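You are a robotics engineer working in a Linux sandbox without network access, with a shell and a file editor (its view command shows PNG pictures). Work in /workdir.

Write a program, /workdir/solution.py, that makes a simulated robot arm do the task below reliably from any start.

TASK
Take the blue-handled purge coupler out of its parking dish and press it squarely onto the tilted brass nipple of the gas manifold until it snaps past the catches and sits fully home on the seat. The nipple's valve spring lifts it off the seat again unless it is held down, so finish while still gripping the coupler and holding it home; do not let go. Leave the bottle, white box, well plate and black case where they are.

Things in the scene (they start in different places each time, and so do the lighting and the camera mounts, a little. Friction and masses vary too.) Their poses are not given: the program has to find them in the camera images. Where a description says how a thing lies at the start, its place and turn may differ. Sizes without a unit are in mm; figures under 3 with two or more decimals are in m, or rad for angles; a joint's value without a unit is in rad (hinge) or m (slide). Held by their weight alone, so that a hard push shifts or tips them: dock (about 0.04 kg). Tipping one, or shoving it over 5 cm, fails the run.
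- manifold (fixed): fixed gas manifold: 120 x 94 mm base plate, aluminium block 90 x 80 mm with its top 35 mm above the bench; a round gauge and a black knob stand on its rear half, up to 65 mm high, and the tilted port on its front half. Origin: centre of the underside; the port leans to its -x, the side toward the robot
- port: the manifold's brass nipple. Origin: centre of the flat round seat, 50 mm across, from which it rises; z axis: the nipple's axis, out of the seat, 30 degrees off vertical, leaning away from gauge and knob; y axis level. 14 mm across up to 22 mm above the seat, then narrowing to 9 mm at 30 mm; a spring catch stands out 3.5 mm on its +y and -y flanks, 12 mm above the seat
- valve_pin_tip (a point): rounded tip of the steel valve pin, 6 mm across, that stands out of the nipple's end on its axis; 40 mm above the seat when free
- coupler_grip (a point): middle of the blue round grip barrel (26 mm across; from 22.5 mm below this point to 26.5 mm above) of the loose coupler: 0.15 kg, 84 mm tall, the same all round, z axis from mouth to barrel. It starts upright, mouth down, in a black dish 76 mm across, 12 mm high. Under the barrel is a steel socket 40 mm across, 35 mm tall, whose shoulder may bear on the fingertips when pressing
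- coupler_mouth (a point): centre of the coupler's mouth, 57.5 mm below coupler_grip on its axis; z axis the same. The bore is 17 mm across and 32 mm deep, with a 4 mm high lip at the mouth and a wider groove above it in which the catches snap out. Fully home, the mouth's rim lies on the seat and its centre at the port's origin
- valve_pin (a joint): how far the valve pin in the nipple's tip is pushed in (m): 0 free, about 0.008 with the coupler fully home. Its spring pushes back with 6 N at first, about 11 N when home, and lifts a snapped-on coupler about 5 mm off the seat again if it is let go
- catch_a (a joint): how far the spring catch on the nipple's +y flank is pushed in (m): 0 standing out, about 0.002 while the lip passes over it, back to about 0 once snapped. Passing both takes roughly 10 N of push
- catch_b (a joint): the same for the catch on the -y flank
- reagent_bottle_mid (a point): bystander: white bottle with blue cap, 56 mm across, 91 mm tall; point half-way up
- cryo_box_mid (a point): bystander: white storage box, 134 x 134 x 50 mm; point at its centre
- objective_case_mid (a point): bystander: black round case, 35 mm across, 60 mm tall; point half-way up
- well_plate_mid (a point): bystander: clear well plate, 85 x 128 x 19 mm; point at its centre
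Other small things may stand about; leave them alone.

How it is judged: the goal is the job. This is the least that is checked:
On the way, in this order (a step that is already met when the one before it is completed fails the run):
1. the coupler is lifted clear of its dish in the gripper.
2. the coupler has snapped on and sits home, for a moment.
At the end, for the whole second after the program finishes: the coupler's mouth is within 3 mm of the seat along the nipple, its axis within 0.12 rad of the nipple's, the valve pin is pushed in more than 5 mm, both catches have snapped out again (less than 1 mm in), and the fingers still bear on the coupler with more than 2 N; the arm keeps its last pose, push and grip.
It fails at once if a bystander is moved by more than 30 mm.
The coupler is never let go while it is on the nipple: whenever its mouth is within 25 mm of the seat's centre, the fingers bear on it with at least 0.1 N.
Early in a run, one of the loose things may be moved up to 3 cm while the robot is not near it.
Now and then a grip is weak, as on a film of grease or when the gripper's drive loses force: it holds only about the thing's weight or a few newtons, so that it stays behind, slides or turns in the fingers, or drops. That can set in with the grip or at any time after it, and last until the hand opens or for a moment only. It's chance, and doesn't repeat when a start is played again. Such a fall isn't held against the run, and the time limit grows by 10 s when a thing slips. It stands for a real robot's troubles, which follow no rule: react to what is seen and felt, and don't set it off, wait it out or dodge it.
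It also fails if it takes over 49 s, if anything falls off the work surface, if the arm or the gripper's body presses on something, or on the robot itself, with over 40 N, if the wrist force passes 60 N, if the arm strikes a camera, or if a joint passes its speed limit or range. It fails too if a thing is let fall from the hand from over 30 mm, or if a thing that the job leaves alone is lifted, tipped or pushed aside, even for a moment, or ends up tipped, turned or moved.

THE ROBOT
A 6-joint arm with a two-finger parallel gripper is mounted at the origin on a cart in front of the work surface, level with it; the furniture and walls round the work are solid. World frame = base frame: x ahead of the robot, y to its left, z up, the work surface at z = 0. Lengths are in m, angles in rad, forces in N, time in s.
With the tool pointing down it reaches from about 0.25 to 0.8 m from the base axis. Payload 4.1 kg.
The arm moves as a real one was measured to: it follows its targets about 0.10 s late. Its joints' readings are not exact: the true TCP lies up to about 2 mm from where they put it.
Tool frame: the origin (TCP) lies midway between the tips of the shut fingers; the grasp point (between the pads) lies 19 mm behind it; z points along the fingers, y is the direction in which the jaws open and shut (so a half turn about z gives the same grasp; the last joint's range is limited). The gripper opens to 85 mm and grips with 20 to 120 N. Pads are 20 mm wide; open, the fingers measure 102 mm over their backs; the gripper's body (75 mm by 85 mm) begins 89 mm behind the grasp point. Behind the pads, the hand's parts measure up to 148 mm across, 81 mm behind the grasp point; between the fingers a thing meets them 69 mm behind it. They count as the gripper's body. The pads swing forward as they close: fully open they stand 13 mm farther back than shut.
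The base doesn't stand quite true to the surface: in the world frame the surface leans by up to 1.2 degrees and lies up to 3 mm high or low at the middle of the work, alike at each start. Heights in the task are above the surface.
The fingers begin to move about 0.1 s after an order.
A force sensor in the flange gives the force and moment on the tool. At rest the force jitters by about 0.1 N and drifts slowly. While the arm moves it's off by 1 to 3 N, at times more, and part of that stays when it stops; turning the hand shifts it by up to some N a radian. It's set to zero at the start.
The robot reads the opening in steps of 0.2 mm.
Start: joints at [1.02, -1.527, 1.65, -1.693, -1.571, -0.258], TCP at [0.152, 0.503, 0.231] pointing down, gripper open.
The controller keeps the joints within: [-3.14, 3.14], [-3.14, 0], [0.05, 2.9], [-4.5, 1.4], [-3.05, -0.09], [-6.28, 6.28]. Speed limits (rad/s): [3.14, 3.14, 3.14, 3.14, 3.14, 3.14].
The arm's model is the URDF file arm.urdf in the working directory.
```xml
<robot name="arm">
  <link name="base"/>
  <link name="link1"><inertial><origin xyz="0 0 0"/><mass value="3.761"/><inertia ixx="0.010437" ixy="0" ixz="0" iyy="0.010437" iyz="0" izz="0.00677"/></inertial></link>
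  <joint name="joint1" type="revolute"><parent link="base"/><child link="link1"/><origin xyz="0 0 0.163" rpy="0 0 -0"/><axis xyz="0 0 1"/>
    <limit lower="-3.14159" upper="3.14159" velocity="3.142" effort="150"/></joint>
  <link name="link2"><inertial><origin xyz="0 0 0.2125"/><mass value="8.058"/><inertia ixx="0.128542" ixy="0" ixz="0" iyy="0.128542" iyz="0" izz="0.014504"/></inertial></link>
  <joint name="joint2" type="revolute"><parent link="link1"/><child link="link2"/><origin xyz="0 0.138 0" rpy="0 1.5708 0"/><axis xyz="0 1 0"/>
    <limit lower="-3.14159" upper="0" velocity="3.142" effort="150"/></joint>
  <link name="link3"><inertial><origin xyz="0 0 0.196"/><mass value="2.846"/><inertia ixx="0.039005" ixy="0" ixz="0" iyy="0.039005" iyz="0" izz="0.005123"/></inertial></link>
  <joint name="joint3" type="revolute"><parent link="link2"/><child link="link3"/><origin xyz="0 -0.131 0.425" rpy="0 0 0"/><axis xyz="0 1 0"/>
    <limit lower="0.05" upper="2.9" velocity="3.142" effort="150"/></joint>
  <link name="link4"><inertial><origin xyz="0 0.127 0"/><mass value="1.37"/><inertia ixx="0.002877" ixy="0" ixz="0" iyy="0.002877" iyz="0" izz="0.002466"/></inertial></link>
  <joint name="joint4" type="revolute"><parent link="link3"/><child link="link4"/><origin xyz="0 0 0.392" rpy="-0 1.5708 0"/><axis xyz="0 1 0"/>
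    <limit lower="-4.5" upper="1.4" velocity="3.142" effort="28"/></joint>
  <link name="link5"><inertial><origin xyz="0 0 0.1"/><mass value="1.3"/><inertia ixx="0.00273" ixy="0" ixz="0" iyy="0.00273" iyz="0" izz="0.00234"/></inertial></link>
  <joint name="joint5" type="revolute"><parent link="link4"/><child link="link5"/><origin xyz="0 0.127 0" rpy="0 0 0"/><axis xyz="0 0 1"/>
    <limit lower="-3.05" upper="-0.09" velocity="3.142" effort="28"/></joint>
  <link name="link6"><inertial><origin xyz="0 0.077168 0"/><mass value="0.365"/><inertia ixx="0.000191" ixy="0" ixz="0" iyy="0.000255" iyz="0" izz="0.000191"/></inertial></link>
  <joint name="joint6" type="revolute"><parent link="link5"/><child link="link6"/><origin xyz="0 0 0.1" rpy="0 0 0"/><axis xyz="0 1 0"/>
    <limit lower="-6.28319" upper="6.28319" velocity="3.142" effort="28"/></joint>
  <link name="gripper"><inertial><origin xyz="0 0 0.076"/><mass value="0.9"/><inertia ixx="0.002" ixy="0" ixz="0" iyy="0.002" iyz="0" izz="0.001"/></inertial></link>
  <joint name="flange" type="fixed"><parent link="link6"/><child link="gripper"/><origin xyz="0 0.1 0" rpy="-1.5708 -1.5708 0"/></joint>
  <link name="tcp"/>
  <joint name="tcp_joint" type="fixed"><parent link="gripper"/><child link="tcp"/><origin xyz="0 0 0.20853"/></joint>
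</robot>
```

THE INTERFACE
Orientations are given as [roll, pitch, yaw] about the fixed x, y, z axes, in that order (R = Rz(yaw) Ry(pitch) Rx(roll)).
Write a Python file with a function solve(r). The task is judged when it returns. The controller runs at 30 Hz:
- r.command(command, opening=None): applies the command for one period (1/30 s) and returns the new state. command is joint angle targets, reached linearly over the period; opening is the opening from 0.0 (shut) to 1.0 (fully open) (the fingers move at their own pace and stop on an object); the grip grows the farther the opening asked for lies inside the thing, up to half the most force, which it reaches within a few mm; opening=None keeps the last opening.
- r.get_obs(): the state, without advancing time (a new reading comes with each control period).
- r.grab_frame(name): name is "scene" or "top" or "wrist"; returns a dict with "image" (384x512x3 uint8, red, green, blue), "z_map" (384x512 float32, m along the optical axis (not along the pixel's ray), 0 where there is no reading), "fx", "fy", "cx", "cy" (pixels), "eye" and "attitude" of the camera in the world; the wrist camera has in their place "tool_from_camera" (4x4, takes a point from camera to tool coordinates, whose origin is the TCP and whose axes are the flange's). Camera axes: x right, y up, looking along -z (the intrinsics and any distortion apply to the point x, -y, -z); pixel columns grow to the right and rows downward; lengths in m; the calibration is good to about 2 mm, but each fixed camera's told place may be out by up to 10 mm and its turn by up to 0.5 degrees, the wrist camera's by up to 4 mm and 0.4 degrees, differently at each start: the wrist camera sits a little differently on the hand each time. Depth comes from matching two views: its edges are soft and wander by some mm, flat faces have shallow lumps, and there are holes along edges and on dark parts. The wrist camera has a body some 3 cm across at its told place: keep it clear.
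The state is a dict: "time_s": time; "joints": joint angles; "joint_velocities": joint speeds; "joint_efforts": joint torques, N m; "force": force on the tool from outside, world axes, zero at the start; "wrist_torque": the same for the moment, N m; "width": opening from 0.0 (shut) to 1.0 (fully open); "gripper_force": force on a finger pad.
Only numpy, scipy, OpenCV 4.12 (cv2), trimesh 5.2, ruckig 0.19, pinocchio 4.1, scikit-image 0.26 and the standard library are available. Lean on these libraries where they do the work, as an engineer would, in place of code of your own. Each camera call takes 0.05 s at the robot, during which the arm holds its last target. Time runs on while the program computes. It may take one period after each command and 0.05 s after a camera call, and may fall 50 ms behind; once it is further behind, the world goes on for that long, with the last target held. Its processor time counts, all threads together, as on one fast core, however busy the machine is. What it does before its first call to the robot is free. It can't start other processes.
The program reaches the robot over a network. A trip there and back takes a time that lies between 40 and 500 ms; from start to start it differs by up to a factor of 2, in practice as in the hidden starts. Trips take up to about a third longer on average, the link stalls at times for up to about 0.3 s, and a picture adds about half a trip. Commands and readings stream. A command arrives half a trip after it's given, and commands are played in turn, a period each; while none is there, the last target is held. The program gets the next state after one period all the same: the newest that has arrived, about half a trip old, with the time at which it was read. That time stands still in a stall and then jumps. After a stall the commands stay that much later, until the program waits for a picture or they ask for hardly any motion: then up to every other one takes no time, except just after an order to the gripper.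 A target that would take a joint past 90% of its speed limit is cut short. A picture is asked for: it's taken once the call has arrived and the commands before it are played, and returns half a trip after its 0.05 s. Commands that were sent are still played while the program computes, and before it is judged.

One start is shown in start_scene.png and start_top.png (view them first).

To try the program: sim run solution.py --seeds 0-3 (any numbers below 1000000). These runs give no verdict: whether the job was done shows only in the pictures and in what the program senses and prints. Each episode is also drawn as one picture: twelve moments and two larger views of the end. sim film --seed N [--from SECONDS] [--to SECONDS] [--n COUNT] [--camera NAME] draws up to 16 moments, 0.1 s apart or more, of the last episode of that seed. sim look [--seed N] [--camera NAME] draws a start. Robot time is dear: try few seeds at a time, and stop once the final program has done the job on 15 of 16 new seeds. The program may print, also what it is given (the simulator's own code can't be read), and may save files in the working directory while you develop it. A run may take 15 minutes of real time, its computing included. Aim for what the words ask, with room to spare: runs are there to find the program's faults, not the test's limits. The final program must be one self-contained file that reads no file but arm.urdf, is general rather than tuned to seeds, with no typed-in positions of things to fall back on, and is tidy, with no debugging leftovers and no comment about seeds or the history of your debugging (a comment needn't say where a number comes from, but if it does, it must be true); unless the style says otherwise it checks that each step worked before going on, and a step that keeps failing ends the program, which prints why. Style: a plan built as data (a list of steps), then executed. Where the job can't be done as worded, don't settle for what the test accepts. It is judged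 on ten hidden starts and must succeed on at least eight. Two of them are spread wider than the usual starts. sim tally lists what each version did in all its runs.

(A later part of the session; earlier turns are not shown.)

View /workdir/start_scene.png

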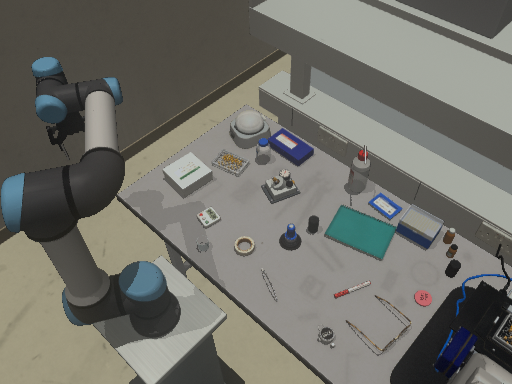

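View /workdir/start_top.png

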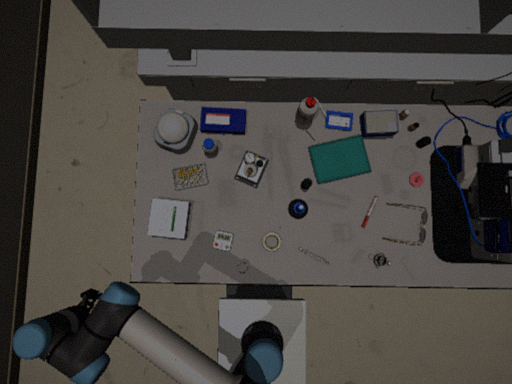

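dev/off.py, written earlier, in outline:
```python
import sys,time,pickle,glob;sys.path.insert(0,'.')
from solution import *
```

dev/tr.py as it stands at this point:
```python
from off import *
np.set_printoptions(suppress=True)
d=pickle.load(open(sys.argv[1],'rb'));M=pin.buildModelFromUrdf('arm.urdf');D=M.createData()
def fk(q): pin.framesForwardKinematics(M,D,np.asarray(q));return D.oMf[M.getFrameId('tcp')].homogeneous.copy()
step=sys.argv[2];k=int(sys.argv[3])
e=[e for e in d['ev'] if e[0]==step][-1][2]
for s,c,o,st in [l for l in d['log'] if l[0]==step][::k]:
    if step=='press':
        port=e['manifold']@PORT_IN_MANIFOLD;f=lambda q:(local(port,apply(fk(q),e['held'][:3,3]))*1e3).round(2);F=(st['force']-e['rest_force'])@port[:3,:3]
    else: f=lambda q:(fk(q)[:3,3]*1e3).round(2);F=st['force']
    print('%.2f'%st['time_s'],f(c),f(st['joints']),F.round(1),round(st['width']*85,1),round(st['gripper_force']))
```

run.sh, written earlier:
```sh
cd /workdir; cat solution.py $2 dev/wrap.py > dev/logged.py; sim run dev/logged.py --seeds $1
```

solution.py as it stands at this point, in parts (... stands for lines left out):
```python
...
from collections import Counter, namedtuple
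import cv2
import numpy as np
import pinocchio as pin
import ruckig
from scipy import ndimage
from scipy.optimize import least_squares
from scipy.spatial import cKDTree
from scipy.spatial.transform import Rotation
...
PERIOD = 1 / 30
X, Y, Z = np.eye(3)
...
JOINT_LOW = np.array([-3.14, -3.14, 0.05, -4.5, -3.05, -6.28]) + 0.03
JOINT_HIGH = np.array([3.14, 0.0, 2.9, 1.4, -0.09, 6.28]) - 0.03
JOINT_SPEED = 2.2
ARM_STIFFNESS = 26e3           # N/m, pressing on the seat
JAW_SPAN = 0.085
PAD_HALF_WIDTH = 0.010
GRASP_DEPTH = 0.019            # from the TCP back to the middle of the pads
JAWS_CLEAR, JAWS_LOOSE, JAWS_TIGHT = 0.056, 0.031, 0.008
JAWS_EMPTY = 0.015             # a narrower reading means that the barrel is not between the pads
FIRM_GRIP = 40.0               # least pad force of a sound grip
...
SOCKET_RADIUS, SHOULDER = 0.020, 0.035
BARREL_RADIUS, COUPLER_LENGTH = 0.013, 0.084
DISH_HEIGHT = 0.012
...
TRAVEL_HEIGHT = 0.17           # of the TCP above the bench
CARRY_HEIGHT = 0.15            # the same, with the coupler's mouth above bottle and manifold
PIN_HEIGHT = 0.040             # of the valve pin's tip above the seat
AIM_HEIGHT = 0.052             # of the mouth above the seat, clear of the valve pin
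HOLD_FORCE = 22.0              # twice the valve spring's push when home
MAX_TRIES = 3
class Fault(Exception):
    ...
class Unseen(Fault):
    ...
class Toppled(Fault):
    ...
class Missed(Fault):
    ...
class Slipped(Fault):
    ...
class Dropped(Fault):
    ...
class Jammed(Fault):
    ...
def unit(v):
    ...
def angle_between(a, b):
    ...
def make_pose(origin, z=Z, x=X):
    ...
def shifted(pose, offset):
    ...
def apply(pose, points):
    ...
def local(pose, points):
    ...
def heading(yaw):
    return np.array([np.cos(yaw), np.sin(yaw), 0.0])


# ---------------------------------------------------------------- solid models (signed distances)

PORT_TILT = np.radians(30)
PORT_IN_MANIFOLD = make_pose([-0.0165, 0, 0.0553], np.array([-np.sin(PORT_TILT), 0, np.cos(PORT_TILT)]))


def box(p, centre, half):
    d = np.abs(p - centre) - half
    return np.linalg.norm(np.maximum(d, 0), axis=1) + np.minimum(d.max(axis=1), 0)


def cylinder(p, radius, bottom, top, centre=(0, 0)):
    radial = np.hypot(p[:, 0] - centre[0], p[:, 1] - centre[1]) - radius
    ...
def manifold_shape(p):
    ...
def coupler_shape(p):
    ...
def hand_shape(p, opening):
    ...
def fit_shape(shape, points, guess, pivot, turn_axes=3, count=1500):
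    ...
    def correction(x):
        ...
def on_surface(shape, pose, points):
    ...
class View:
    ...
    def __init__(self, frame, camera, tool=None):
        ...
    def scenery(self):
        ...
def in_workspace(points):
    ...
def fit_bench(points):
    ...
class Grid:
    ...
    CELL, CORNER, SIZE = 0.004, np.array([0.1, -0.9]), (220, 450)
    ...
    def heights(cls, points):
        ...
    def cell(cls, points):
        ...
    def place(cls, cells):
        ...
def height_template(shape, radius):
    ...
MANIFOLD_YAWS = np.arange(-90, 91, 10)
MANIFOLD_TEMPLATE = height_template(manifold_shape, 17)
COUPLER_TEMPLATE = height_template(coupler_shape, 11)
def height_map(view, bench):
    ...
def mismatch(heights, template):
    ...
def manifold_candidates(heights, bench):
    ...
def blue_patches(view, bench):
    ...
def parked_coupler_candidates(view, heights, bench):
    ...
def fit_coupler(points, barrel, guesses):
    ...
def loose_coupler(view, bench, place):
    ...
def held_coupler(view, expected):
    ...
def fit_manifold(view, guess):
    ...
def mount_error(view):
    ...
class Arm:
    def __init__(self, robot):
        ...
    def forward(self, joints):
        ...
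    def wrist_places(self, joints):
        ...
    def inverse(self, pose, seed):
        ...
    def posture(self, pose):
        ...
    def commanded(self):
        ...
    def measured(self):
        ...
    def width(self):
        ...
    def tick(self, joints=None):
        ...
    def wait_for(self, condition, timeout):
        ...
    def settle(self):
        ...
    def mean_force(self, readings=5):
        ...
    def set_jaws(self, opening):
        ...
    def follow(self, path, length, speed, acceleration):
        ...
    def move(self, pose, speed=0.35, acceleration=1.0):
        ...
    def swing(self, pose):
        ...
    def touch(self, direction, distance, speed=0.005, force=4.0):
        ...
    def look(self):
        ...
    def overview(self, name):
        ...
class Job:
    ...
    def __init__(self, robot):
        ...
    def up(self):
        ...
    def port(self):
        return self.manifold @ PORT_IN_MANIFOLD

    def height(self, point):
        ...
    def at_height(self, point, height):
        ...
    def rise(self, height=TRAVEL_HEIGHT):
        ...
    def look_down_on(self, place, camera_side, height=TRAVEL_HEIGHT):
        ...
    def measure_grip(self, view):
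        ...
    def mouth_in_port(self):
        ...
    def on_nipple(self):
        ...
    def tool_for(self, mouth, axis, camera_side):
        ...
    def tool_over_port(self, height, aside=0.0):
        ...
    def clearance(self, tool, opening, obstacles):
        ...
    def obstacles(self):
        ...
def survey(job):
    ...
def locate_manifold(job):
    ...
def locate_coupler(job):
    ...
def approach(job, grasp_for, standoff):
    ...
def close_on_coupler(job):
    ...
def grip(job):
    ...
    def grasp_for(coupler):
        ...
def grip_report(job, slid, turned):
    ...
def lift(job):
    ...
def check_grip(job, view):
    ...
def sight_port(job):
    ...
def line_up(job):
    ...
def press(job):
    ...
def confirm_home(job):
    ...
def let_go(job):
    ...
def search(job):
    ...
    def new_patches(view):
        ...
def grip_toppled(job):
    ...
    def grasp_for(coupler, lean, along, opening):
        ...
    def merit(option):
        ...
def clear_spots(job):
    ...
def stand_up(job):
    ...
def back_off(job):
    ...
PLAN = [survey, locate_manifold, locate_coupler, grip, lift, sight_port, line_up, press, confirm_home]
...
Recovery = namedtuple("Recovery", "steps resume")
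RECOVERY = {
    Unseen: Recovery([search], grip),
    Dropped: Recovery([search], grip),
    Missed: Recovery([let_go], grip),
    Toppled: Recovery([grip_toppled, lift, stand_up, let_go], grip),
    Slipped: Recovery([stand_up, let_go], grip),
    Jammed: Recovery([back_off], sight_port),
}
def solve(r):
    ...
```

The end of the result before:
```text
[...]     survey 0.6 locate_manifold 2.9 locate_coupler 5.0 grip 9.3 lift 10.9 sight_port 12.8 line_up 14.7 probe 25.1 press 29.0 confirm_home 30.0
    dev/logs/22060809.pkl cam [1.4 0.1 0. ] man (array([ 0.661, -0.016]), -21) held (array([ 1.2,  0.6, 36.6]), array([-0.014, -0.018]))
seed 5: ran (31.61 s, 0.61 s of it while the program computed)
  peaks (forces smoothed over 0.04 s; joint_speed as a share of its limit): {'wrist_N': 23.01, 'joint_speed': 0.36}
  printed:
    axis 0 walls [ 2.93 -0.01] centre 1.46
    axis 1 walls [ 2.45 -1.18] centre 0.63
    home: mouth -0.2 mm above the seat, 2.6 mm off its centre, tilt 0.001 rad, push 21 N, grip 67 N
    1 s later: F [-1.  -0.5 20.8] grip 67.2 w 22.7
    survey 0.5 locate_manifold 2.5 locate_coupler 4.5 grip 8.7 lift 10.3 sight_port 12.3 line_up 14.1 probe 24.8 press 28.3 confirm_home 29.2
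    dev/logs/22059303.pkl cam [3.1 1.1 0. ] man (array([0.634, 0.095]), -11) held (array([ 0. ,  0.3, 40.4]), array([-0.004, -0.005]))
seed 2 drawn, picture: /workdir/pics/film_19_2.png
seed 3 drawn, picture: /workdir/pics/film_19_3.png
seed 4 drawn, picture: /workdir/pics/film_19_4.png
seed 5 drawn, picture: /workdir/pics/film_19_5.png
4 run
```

```bash
cd /workdir; cat > dev/ev.py <<'E'
from off import *
np.set_printoptions(suppress=True,precision=3,linewidth=200)
for fn in sys.argv[1:]:
  d=pickle.load(open(fn,'rb'));print(fn)
  for n,t,e in d['ev']:
    print(' ',n,t,None if e['coupler'] is None else (local(e['bench'],e['coupler'][:3,3]),e['coupler'][:3,2]),None if e['held'] is None else (e['held'][:3,3]*1e3,e['held'][:3,2]))
  last=0;out=[]
  for n,c,o,s in d['log']:
    g=s['gripper_force']
    if abs(g-last)>12: out.append('%s %.2f:%dN/%.1fmm'%(n,s['time_s'],g,s['width']*85));last=g
  print('  grip:',', '.join(out))
E
python dev/ev.py dev/logs/22059303.pkl; python dev/tr.py dev/logs/22059303.pkl grip 2 | tail -36
```

```text
dev/logs/22059303.pkl
  survey 0.5 None None
  locate_manifold 2.5 None None
  locate_coupler 4.5 (array([ 0.502, -0.282,  0.006]), array([-0.014, -0.015,  1.   ])) None
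  grip 8.7 (array([ 0.501, -0.282,  0.006]), array([ 0.005, -0.008,  1.   ])) (array([ 0.771,  0.943, 35.923]), array([-0.015, -0.016, -1.   ]))
  lift 10.3 (array([ 0.501, -0.282,  0.006]), array([ 0.005, -0.008,  1.   ])) (array([ 0.305,  0.169, 35.893]), array([-0.007, -0.003, -1.   ]))
  sight_port 12.3 (array([ 0.501, -0.282,  0.006]), array([ 0.005, -0.008,  1.   ])) (array([ 0.361,  0.594, 35.926]), array([-0.007, -0.007, -1.   ]))
  line_up 14.1 (array([ 0.501, -0.282,  0.006]), array([ 0.005, -0.008,  1.   ])) (array([-0.015,  0.613, 40.635]), array([-0.004, -0.009, -1.   ]))
  probe 24.8 (array([ 0.501, -0.282,  0.006]), array([ 0.005, -0.008,  1.   ])) (array([-0.015,  0.613, 40.635]), array([-0.004, -0.009, -1.   ]))
  press 28.3 (array([ 0.501, -0.282,  0.006]), array([ 0.005, -0.008,  1.   ])) (array([-0.015,  0.613, 40.635]), array([-0.004, -0.009, -1.   ]))
  confirm_home 29.2 (array([ 0.501, -0.282,  0.006]), array([ 0.005, -0.008,  1.   ])) (array([ 0.021,  0.346, 40.416]), array([-0.004, -0.005, -1.   ]))
  grip: grip 7.92:25N/24.6mm, grip 7.96:60N/23.3mm, line_up 12.98:20N/24.6mm, line_up 13.05:65N/22.7mm
6.19 [ 501.64 -281.98   44.5 ] [ 501.36 -282.33   62.29] [-0.2 -1.  -0.5] 56.1 0
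6.26 [ 501.64 -281.97   44.08] [ 501.36 -282.01   52.77] [-0.1 -0.1 -1.2] 56.1 0
6.33 [ 501.64 -281.97   44.08] [ 501.35 -281.8    47.04] [-0.8 -0.  -0.4] 56.1 0
6.39 [ 501.64 -281.97   44.08] [ 501.46 -281.85   44.74] [-0.2 -0.  -0.2] 56.1 0
6.46 [ 501.64 -281.97   44.08] [ 501.55 -281.9    44.12] [0.3 0.3 0.1] 56.1 0
6.53 [ 501.64 -281.97   44.08] [ 501.63 -281.95   44.08] [-0.1  0.2  0.3] 51.4 0
6.59 [ 501.64 -281.97   44.08] [ 501.6  -281.96   44.04] [-0.   0.2  0.5] 41.5 0
6.66 [ 501.65 -281.97   43.92] [ 501.63 -281.93   44.06] [ 0.1 -0.   0.2] 31.9 0
6.72 [ 501.65 -281.97   43.58] [ 501.65 -281.96   44.09] [-0.2 -0.1  0.3] 31.0 0
6.79 [ 501.66 -281.97   43.25] [ 501.63 -281.96   43.99] [ 0.1 -0.   0.1] 31.0 0
6.86 [ 501.67 -281.97   42.92] [ 501.65 -281.98   43.8 ] [-0.1  0.   0.3] 31.0 0
6.92 [ 501.67 -281.97   42.58] [ 501.65 -281.99   43.51] [-0.  -0.1  0.1] 31.0 0
6.99 [ 501.68 -281.96   42.25] [ 501.68 -281.98   43.16] [0.  0.2 0.1] 31.0 0
7.06 [ 501.68 -281.96   41.92] [ 501.68 -281.99   42.82] [-0.2 -0.1  0.1] 31.0 0
7.12 [ 501.69 -281.96   41.58] [ 501.68 -281.98   42.5 ] [-0.3 -0.4  0.4] 31.0 0
7.19 [ 501.7  -281.96   41.25] [ 501.68 -281.93   42.14] [-0.  -0.3  0.4] 31.0 0
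7.26 [ 501.7  -281.96   40.92] [ 501.7  -281.94   41.81] [-0.2 -0.6  0.1] 31.0 0
7.33 [ 501.71 -281.96   40.58] [ 501.68 -281.93   41.46] [-0.2 -0.4  0.5] 31.0 0
7.39 [ 501.72 -281.96   40.25] [ 501.7  -281.96   41.14] [-0.  -0.6 -0.3] 31.0 0
7.46 [ 501.72 -281.96   39.92] [ 501.71 -281.97   40.82] [-0.2 -0.5  0.1] 31.0 0
7.53 [ 501.73 -281.96   39.58] [ 501.71 -281.97   40.48] [-0.4 -0.4  0.4] 31.0 0
7.59 [ 501.74 -281.96   39.25] [ 501.74 -282.     40.24] [-1.   0.3  4.9] 31.0 2
7.66 [ 501.72 -281.96   40.24] [ 501.89 -282.12   40.15] [-1.6  0.8  8.5] 31.0 4
7.72 [ 501.72 -281.96   40.24] [ 502.01 -282.21   40.15] [-2.1  0.8 10.2] 31.0 5
7.79 [ 501.72 -281.96   40.24] [ 501.91 -282.12   40.32] [-0.1 -0.7  1.3] 31.0 0
7.86 [ 501.72 -281.96   40.24] [ 501.78 -282.07   40.31] [-2.9  0.   3.8] 30.6 2
7.92 [ 501.72 -281.96   40.24] [ 502.   -282.28   40.78] [-1.1  0.7 13.7] 24.6 25
7.99 [ 501.72 -281.96   40.24] [ 502.08 -282.32   40.97] [-1.   0.3  9. ] 23.3 60
8.06 [ 501.72 -281.96   40.24] [ 502.07 -282.35   40.97] [-1.1  0.6  9.1] 23.3 60
8.12 [ 501.72 -281.96   40.24] [ 502.07 -282.33   40.96] [-0.9  0.1  8.8] 23.3 60
8.19 [ 501.72 -281.96   40.24] [ 502.06 -282.34   40.96] [-1.   0.1  8.9] 23.3 60
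8.26 [ 501.72 -281.96   40.24] [ 502.09 -282.35   40.98] [-1.1  0.6  9.2] 23.3 60
8.32 [ 501.72 -281.96   40.24] [ 502.08 -282.32   40.95] [-1.2  0.3  9.2] 23.3 60
8.39 [ 501.72 -281.96   40.24] [ 502.06 -282.32   40.94] [-0.9  0.3  9. ] 23.3 60
8.46 [ 501.72 -281.96   40.24] [ 502.09 -282.36   40.99] [-1.   0.3  8.7] 23.3 60
8.70 [ 501.72 -281.96   40.24] [ 502.09 -282.33   40.96] [-0.8  0.6  9. ] 23.3 60
```

```bash
cd /workdir; python - <<'E'
exec(open('dev/ed.py').read())
rep('''-np.sin(PORT_TILT), 0, np.cos(PORT_TILT)]))
''','''-np.sin(PORT_TILT), 0, np.cos(PORT_TILT)]))
# The fits' mean error across the port, measured by touching the nipple with the bore's walls.
AIM_CORRECTION = make_pose([0.0012, 0.0010, 0])
''')
rep("return self.manifold @ PORT_IN_MANIFOLD","return self.manifold @ PORT_IN_MANIFOLD @ AIM_CORRECTION")
save()
E
cat > dev/drop.py <<'E'
import random as _rn
_S={'n':0,'at':_rn.SystemRandom().randint(25,105)}
def HOOK(R,c,o):
    if R.step in('lift','sight_port','line_up') or _S['n']>=_S['at']: _S['n']+=1
    if _S['n']==_S['at']: print('TEST DROP in',R.step,round(R.log[-1][3]['time_s'],1))
    if _S['at']<=_S['n']<_S['at']+14: o=0.35
    return c,o
E
sh dev/run.sh 6-9 dev/drop.py
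```

```text
seed 6: stopped at 49.00 s: out of time (49.0 s, 0.64 s of it while the program computed)
  peaks (forces smoothed over 0.04 s; joint_speed as a share of its limit): {'wrist_N': 24.33, 'joint_speed': 0.7}
  printed:
    TEST DROP in lift 11.3
    12.2 s: sight_port failed: the fingers have closed on nothing
    16.0 s: grip failed: the coupler is not upright
    survey 0.6 locate_manifold 2.5 locate_coupler 4.3 grip 9.8 lift 11.4 sight_port 12.2 search 16.0 grip 16.0 grip_toppled 21.9 lift 23.7 stand_up 29.1 let_go 30.3 grip 37.5 lift 39.2 sight_port 41.4 line_up 43.2 press 48.9
    dev/logs/22358829.pkl cam [0.3 1.2 0. ] man (array([0.508, 0.127]), -6) held (array([ 0.8,  0.1, 30.5]), array([-0.007, -0.005]))
seed 7: ran (17.65 s, 0.7 s of it while the program computed)
  peaks (forces smoothed over 0.04 s; joint_speed as a share of its limit): {'wrist_N': 11.97, 'joint_speed': 0.6}
  printed:
    TEST DROP in sight_port 11.7
    12.8 s: sight_port failed: the fingers have closed on nothing
    15.0 s: grip failed: the coupler is not upright
    15.0 s: grip_toppled failed: there is no room for the fingers round the fallen coupler
    15.0 s: grip_toppled failed: there is no room for the fingers round the fallen coupler
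    15.0 s: grip_toppled failed: there is no room for the fingers round the fallen coupler
    15.0 s: grip_toppled failed: there is no room for the fingers round the fallen coupler
    giving up: grip_toppled keeps failing
    survey 0.6 locate_manifold 2.5 locate_coupler 4.6 grip 9.6 lift 11.2 sight_port 12.8 search 15.0 grip 15.0 grip_toppled 15.0 grip_toppled 15.0 grip_toppled 15.0 grip_toppled 15.0
    dev/logs/22211082.pkl cam [-0. -1.  0.] man (array([0.517, 0.213]), -13) held (array([ 1.1,  0.6, 33.1]), array([-0.009, -0.01 ]))
seed 8: ran (17.79 s, 0.63 s of it while the program computed)
  peaks (forces smoothed over 0.04 s; joint_speed as a share of its limit): {'wrist_N': 12.65, 'joint_speed': 0.56}
  printed:
    TEST DROP in sight_port 12.5
    13.4 s: sight_port failed: the fingers have closed on nothing
    15.2 s: grip failed: the coupler is not upright
    15.2 s: grip_toppled failed: there is no room for the fingers round the fallen coupler
    15.2 s: grip_toppled failed: there is no room for the fingers round the fallen coupler
    15.2 s: grip_toppled failed: there is no room for the fingers round the fallen coupler
    15.2 s: grip_toppled failed: there is no room for the fingers round the fallen coupler
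    giving up: grip_toppled keeps failing
    survey 0.5 locate_manifold 2.8 locate_coupler 4.7 grip 9.8 lift 11.4 sight_port 13.4 search 15.2 grip 15.2 grip_toppled 15.2 grip_toppled 15.2 grip_toppled 15.2 grip_toppled 15.2
    dev/logs/22217976.pkl cam [-0.4 -1.2  0. ] man (array([0.518, 0.127]), 15) held (array([ 0.8,  0.7, 31.8]), array([-0.002, -0.018]))
seed 9: ran (23.49 s, 1.02 s of it while the program computed)
  peaks (forces smoothed over 0.04 s; joint_speed as a share of its limit): {'wrist_N': 23.14, 'joint_speed': 0.44}
  printed:
    TEST DROP in line_up 14.2
    home: mouth -0.9 mm above the seat, 1.1 mm off its centre, tilt 0.023 rad, push 21 N, grip 65 N
    1 s later: F [-2.7  0.3 20.6] grip 64.6 w 21.6
    survey 0.7 locate_manifold 3.1 locate_coupler 5.1 grip 10.3 lift 12.0 sight_port 13.7 line_up 15.8 press 20.1 confirm_home 21.1
    dev/logs/22255438.pkl cam [0.3 1.7 0. ] man (array([ 0.658, -0.078]), 15) held (array([ 1.7, -4.2, 55.6]), array([0.01 , 0.051]))
seed 6 drawn, picture: /workdir/pics/film_23_6.png
seed 7 drawn, picture: /workdir/pics/film_23_7.png
seed 8 drawn, picture: /workdir/pics/film_23_8.png
seed 9 drawn, picture: /workdir/pics/film_23_9.png
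4 run
```

View /workdir/pics/film_23_6.png

View /workdir/pics/film_23_7.png

View /workdir/pics/film_23_8.png

```bash
cd /workdir; python dev/ev.py dev/logs/{22358829,22211082,22217976,22255438}.pkl
```

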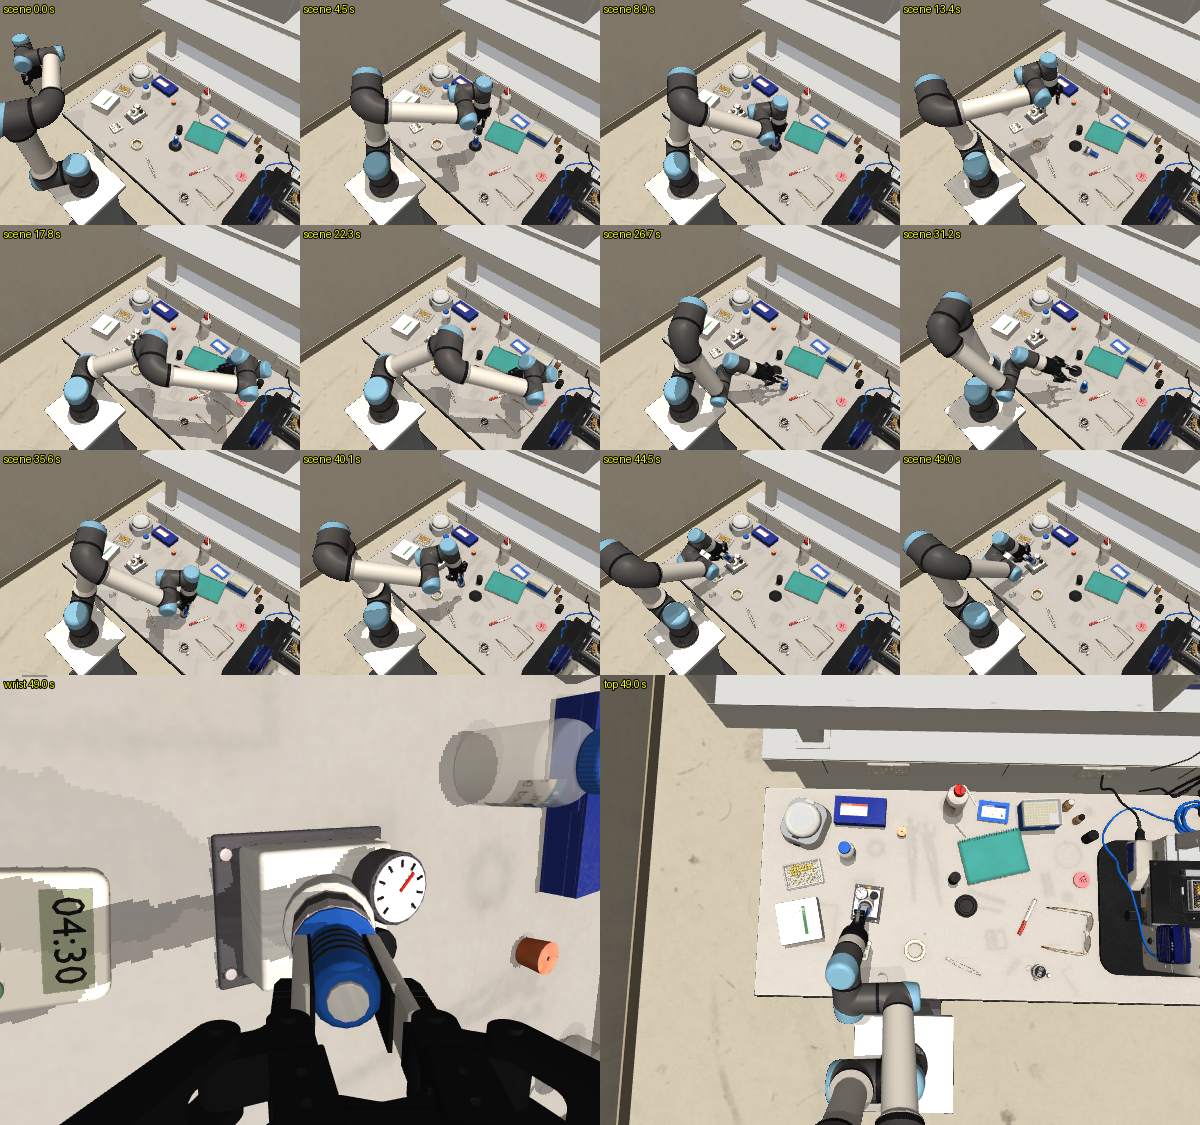

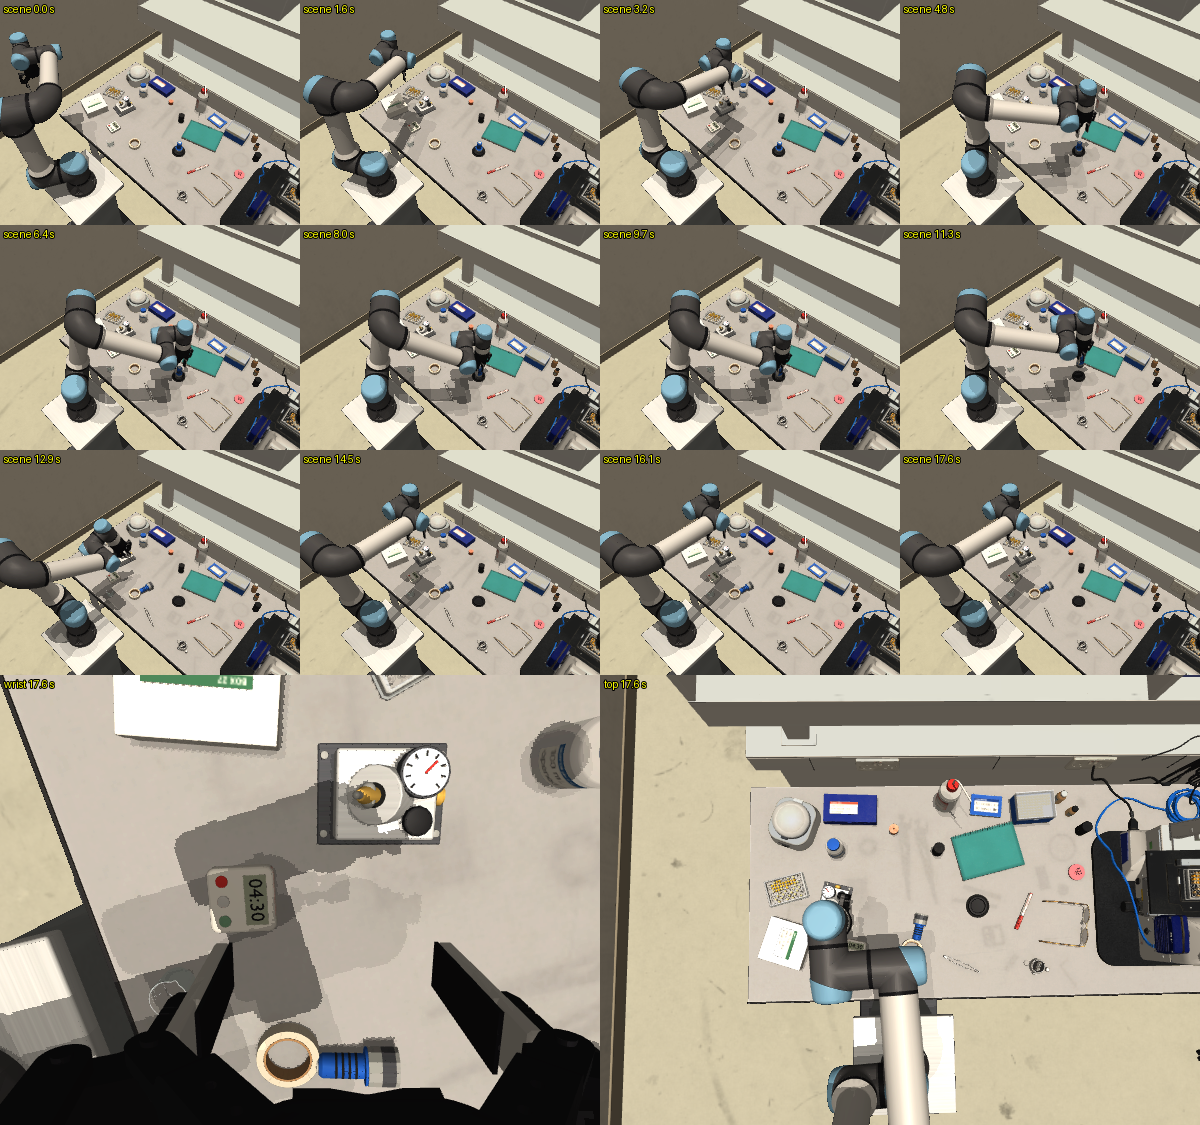

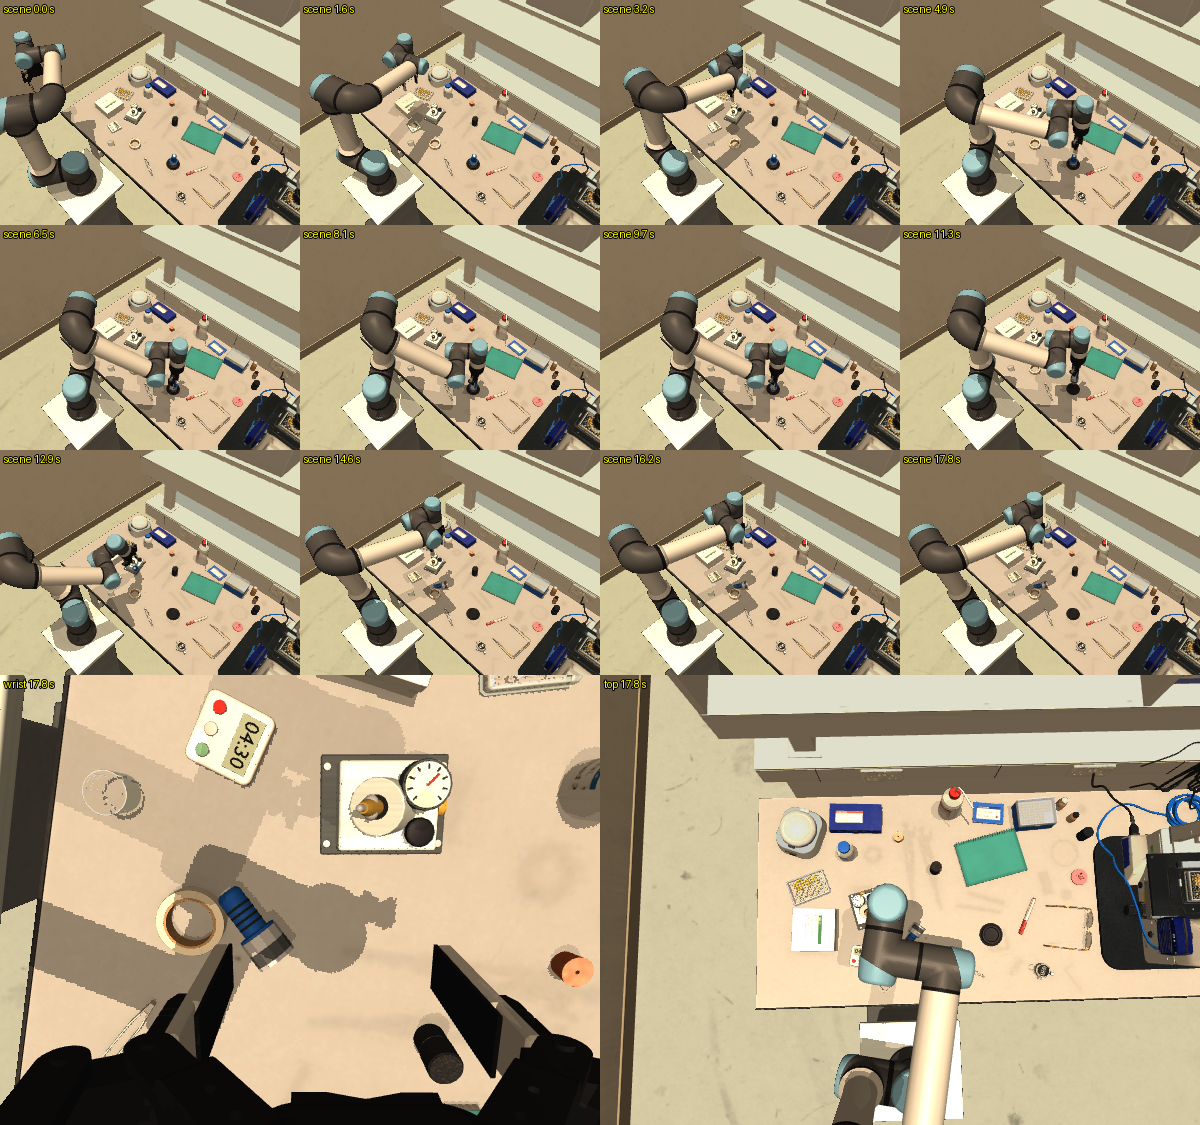

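```text
dev/logs/22358829.pkl
  survey 0.6 None None
  locate_manifold 2.5 None None
  locate_coupler 4.3 (array([ 0.509, -0.199,  0.004]), array([ 0.009, -0.002,  1.   ])) None
  grip 9.8 (array([ 0.508, -0.198,  0.004]), array([-0.005, -0.009,  1.   ])) (array([ 0.837, -0.288, 30.474]), array([-0.004, -0.002, -1.   ]))
  lift 11.4 (array([ 0.508, -0.198,  0.004]), array([-0.005, -0.009,  1.   ])) (array([ 0.898, -0.388, 30.638]), array([-0.006,  0.009, -1.   ]))
  sight_port 12.2 (array([ 0.508, -0.198,  0.004]), array([-0.005, -0.009,  1.   ])) (array([ 0.898, -0.388, 30.638]), array([-0.006,  0.009, -1.   ]))
  search 16.0 (array([ 0.517, -0.258,  0.024]), array([ 0.262, -0.953, -0.149])) (array([ 0.898, -0.388, 30.638]), array([-0.006,  0.009, -1.   ]))
  grip 16.0 (array([ 0.517, -0.258,  0.024]), array([ 0.262, -0.953, -0.149])) (array([ 0.898, -0.388, 30.638]), array([-0.006,  0.009, -1.   ]))
  grip_toppled 21.9 (array([ 0.519, -0.26 ,  0.021]), array([ 0.256, -0.955, -0.15 ])) (array([53.527, -0.154, 35.897]), array([-0.806,  0.003, -0.592]))
  lift 23.7 (array([ 0.519, -0.26 ,  0.021]), array([ 0.256, -0.955, -0.15 ])) (array([53.27 , -0.215, 36.595]), array([-0.802,  0.001, -0.597]))
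  stand_up 29.1 (array([ 0.444, -0.308, -0.   ]), array([-0.017, -0.001,  1.   ])) (array([54.025, -0.232, 36.099]), array([-0.806,  0.005, -0.592]))
  let_go 30.3 (array([ 0.444, -0.308, -0.   ]), array([-0.017, -0.001,  1.   ])) (array([54.025, -0.232, 36.099]), array([-0.806,  0.005, -0.592]))
  grip 37.5 (array([ 0.447, -0.311, -0.001]), array([-0.019, -0.008,  1.   ])) (array([ 0.838, -0.249, 30.616]), array([-0.009,  0.   , -1.   ]))
  lift 39.2 (array([ 0.447, -0.311, -0.001]), array([-0.019, -0.008,  1.   ])) (array([ 0.65 ,  0.224, 30.597]), array([-0.007, -0.011, -1.   ]))
  sight_port 41.4 (array([ 0.447, -0.311, -0.001]), array([-0.019, -0.008,  1.   ])) (array([ 0.711, -0.324, 30.606]), array([-0.006,  0.006, -1.   ]))
  line_up 43.2 (array([ 0.447, -0.311, -0.001]), array([-0.019, -0.008,  1.   ])) (array([ 0.779,  0.075, 30.492]), array([-0.007, -0.005, -1.   ]))
  press 48.9 (array([ 0.447, -0.311, -0.001]), array([-0.019, -0.008,  1.   ])) (array([ 0.779,  0.075, 30.492]), array([-0.007, -0.005, -1.   ]))
  grip: grip 8.97:26N/24.6mm, grip 9.01:60N/23.3mm, sight_port 11.57:43N/23.8mm, sight_port 11.61:0N/28.7mm, grip_toppled 21.56:14N/24.2mm, grip_toppled 21.59:61N/20.1mm, let_go 29.39:8N/24.8mm, grip 36.66:27N/24.6mm, grip 36.69:59N/23.3mm
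dev/logs/22211082.pkl
  survey 0.6 None None
  locate_manifold 2.5 None None
  locate_coupler 4.6 (array([ 0.498, -0.25 ,  0.004]), array([-0.007, -0.007,  1.   ])) None
  grip 9.6 (array([ 0.497, -0.249,  0.004]), array([-0.036, -0.007,  0.999])) (array([ 1.176,  0.328, 33.133]), array([-0.012, -0.007, -1.   ]))
  lift 11.2 (array([ 0.497, -0.249,  0.004]), array([-0.036, -0.007,  0.999])) (array([ 1.074,  0.63 , 33.139]), array([-0.009, -0.01 , -1.   ]))
  sight_port 12.8 (array([ 0.497, -0.249,  0.004]), array([-0.036, -0.007,  0.999])) (array([ 1.074,  0.63 , 33.139]), array([-0.009, -0.01 , -1.   ]))
  search 15.0 (array([ 0.477, -0.066,  0.022]), array([-0.979,  0.185, -0.081])) (array([ 1.074,  0.63 , 33.139]), array([-0.009, -0.01 , -1.   ]))
  grip 15.0 (array([ 0.477, -0.066,  0.022]), array([-0.979,  0.185, -0.081])) (array([ 1.074,  0.63 , 33.139]), array([-0.009, -0.01 , -1.   ]))
  grip_toppled 15.0 (array([ 0.477, -0.066,  0.022]), array([-0.979,  0.185, -0.081])) (array([ 1.074,  0.63 , 33.139]), array([-0.009, -0.01 , -1.   ]))
  grip_toppled 15.0 (array([ 0.477, -0.066,  0.022]), array([-0.979,  0.185, -0.081])) (array([ 1.074,  0.63 , 33.139]), array([-0.009, -0.01 , -1.   ]))
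  grip_toppled 15.0 (array([ 0.477, -0.066,  0.022]), array([-0.979,  0.185, -0.081])) (array([ 1.074,  0.63 , 33.139]), array([-0.009, -0.01 , -1.   ]))
  grip_toppled 15.0 (array([ 0.477, -0.066,  0.022]), array([-0.979,  0.185, -0.081])) (array([ 1.074,  0.63 , 33.139]), array([-0.009, -0.01 , -1.   ]))
  grip: grip 8.75:24N/24.6mm, grip 8.78:59N/23.3mm, sight_port 12.22:6N/25.7mm
dev/logs/22217976.pkl
  survey 0.5 None None
  locate_manifold 2.8 None None
  locate_coupler 4.7 (array([ 0.422, -0.275,  0.005]), array([ 0.004, -0.011,  1.   ])) None
  grip 9.8 (array([ 0.421, -0.275,  0.005]), array([-0.02 , -0.018,  1.   ])) (array([ 1.178,  0.033, 31.895]), array([-0.01 , -0.004, -1.   ]))
  lift 11.4 (array([ 0.421, -0.275,  0.005]), array([-0.02 , -0.018,  1.   ])) (array([ 0.753,  0.748, 31.803]), array([-0.002, -0.018, -1.   ]))
  sight_port 13.4 (array([ 0.421, -0.275,  0.005]), array([-0.02 , -0.018,  1.   ])) (array([ 0.753,  0.748, 31.803]), array([-0.002, -0.018, -1.   ]))
  search 15.2 (array([ 0.459, -0.044,  0.026]), array([-0.787,  0.591, -0.176])) (array([ 0.753,  0.748, 31.803]), array([-0.002, -0.018, -1.   ]))
  grip 15.2 (array([ 0.459, -0.044,  0.026]), array([-0.787,  0.591, -0.176])) (array([ 0.753,  0.748, 31.803]), array([-0.002, -0.018, -1.   ]))
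  grip_toppled 15.2 (array([ 0.459, -0.044,  0.026]), array([-0.787,  0.591, -0.176])) (array([ 0.753,  0.748, 31.803]), array([-0.002, -0.018, -1.   ]))
  grip_toppled 15.2 (array([ 0.459, -0.044,  0.026]), array([-0.787,  0.591, -0.176])) (array([ 0.753,  0.748, 31.803]), array([-0.002, -0.018, -1.   ]))
  grip_toppled 15.2 (array([ 0.459, -0.044,  0.026]), array([-0.787,  0.591, -0.176])) (array([ 0.753,  0.748, 31.803]), array([-0.002, -0.018, -1.   ]))
  grip_toppled 15.2 (array([ 0.459, -0.044,  0.026]), array([-0.787,  0.591, -0.176])) (array([ 0.753,  0.748, 31.803]), array([-0.002, -0.018, -1.   ]))
  grip: grip 8.97:26N/24.6mm, grip 9.00:59N/23.3mm, sight_port 12.69:43N/23.8mm, sight_port 12.72:0N/28.0mm
dev/logs/22255438.pkl
  survey 0.7 None None
  locate_manifold 3.1 None None
  locate_coupler 5.1 (array([ 0.428, -0.202,  0.006]), array([-0.012, -0.027,  1.   ])) None
  grip 10.3 (array([ 0.428, -0.202,  0.006]), array([ 0.006, -0.001,  1.   ])) (array([ 0.546,  0.121, 32.566]), array([-0.014, -0.004, -1.   ]))
  lift 12.0 (array([ 0.428, -0.202,  0.006]), array([ 0.006, -0.001,  1.   ])) (array([ 0.551,  0.631, 32.647]), array([-0.016, -0.012, -1.   ]))
  sight_port 13.7 (array([ 0.428, -0.202,  0.006]), array([ 0.006, -0.001,  1.   ])) (array([ 0.535, -0.17 , 32.669]), array([-0.014,  0.001, -1.   ]))
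  line_up 15.8 (array([ 0.428, -0.202,  0.006]), array([ 0.006, -0.001,  1.   ])) (array([ 1.206, -4.47 , 54.996]), array([ 0.02 ,  0.071, -0.997]))
  press 20.1 (array([ 0.428, -0.202,  0.006]), array([ 0.006, -0.001,  1.   ])) (array([ 1.206, -4.47 , 54.996]), array([ 0.02 ,  0.071, -0.997]))
  confirm_home 21.1 (array([ 0.428, -0.202,  0.006]), array([ 0.006, -0.001,  1.   ])) (array([ 1.72 , -4.227, 55.587]), array([ 0.01 ,  0.051, -0.999]))
  grip: grip 9.46:13N/25.3mm, grip 9.49:59N/23.3mm, line_up 14.46:0N/28.0mm, line_up 15.08:61N/21.4mm
```

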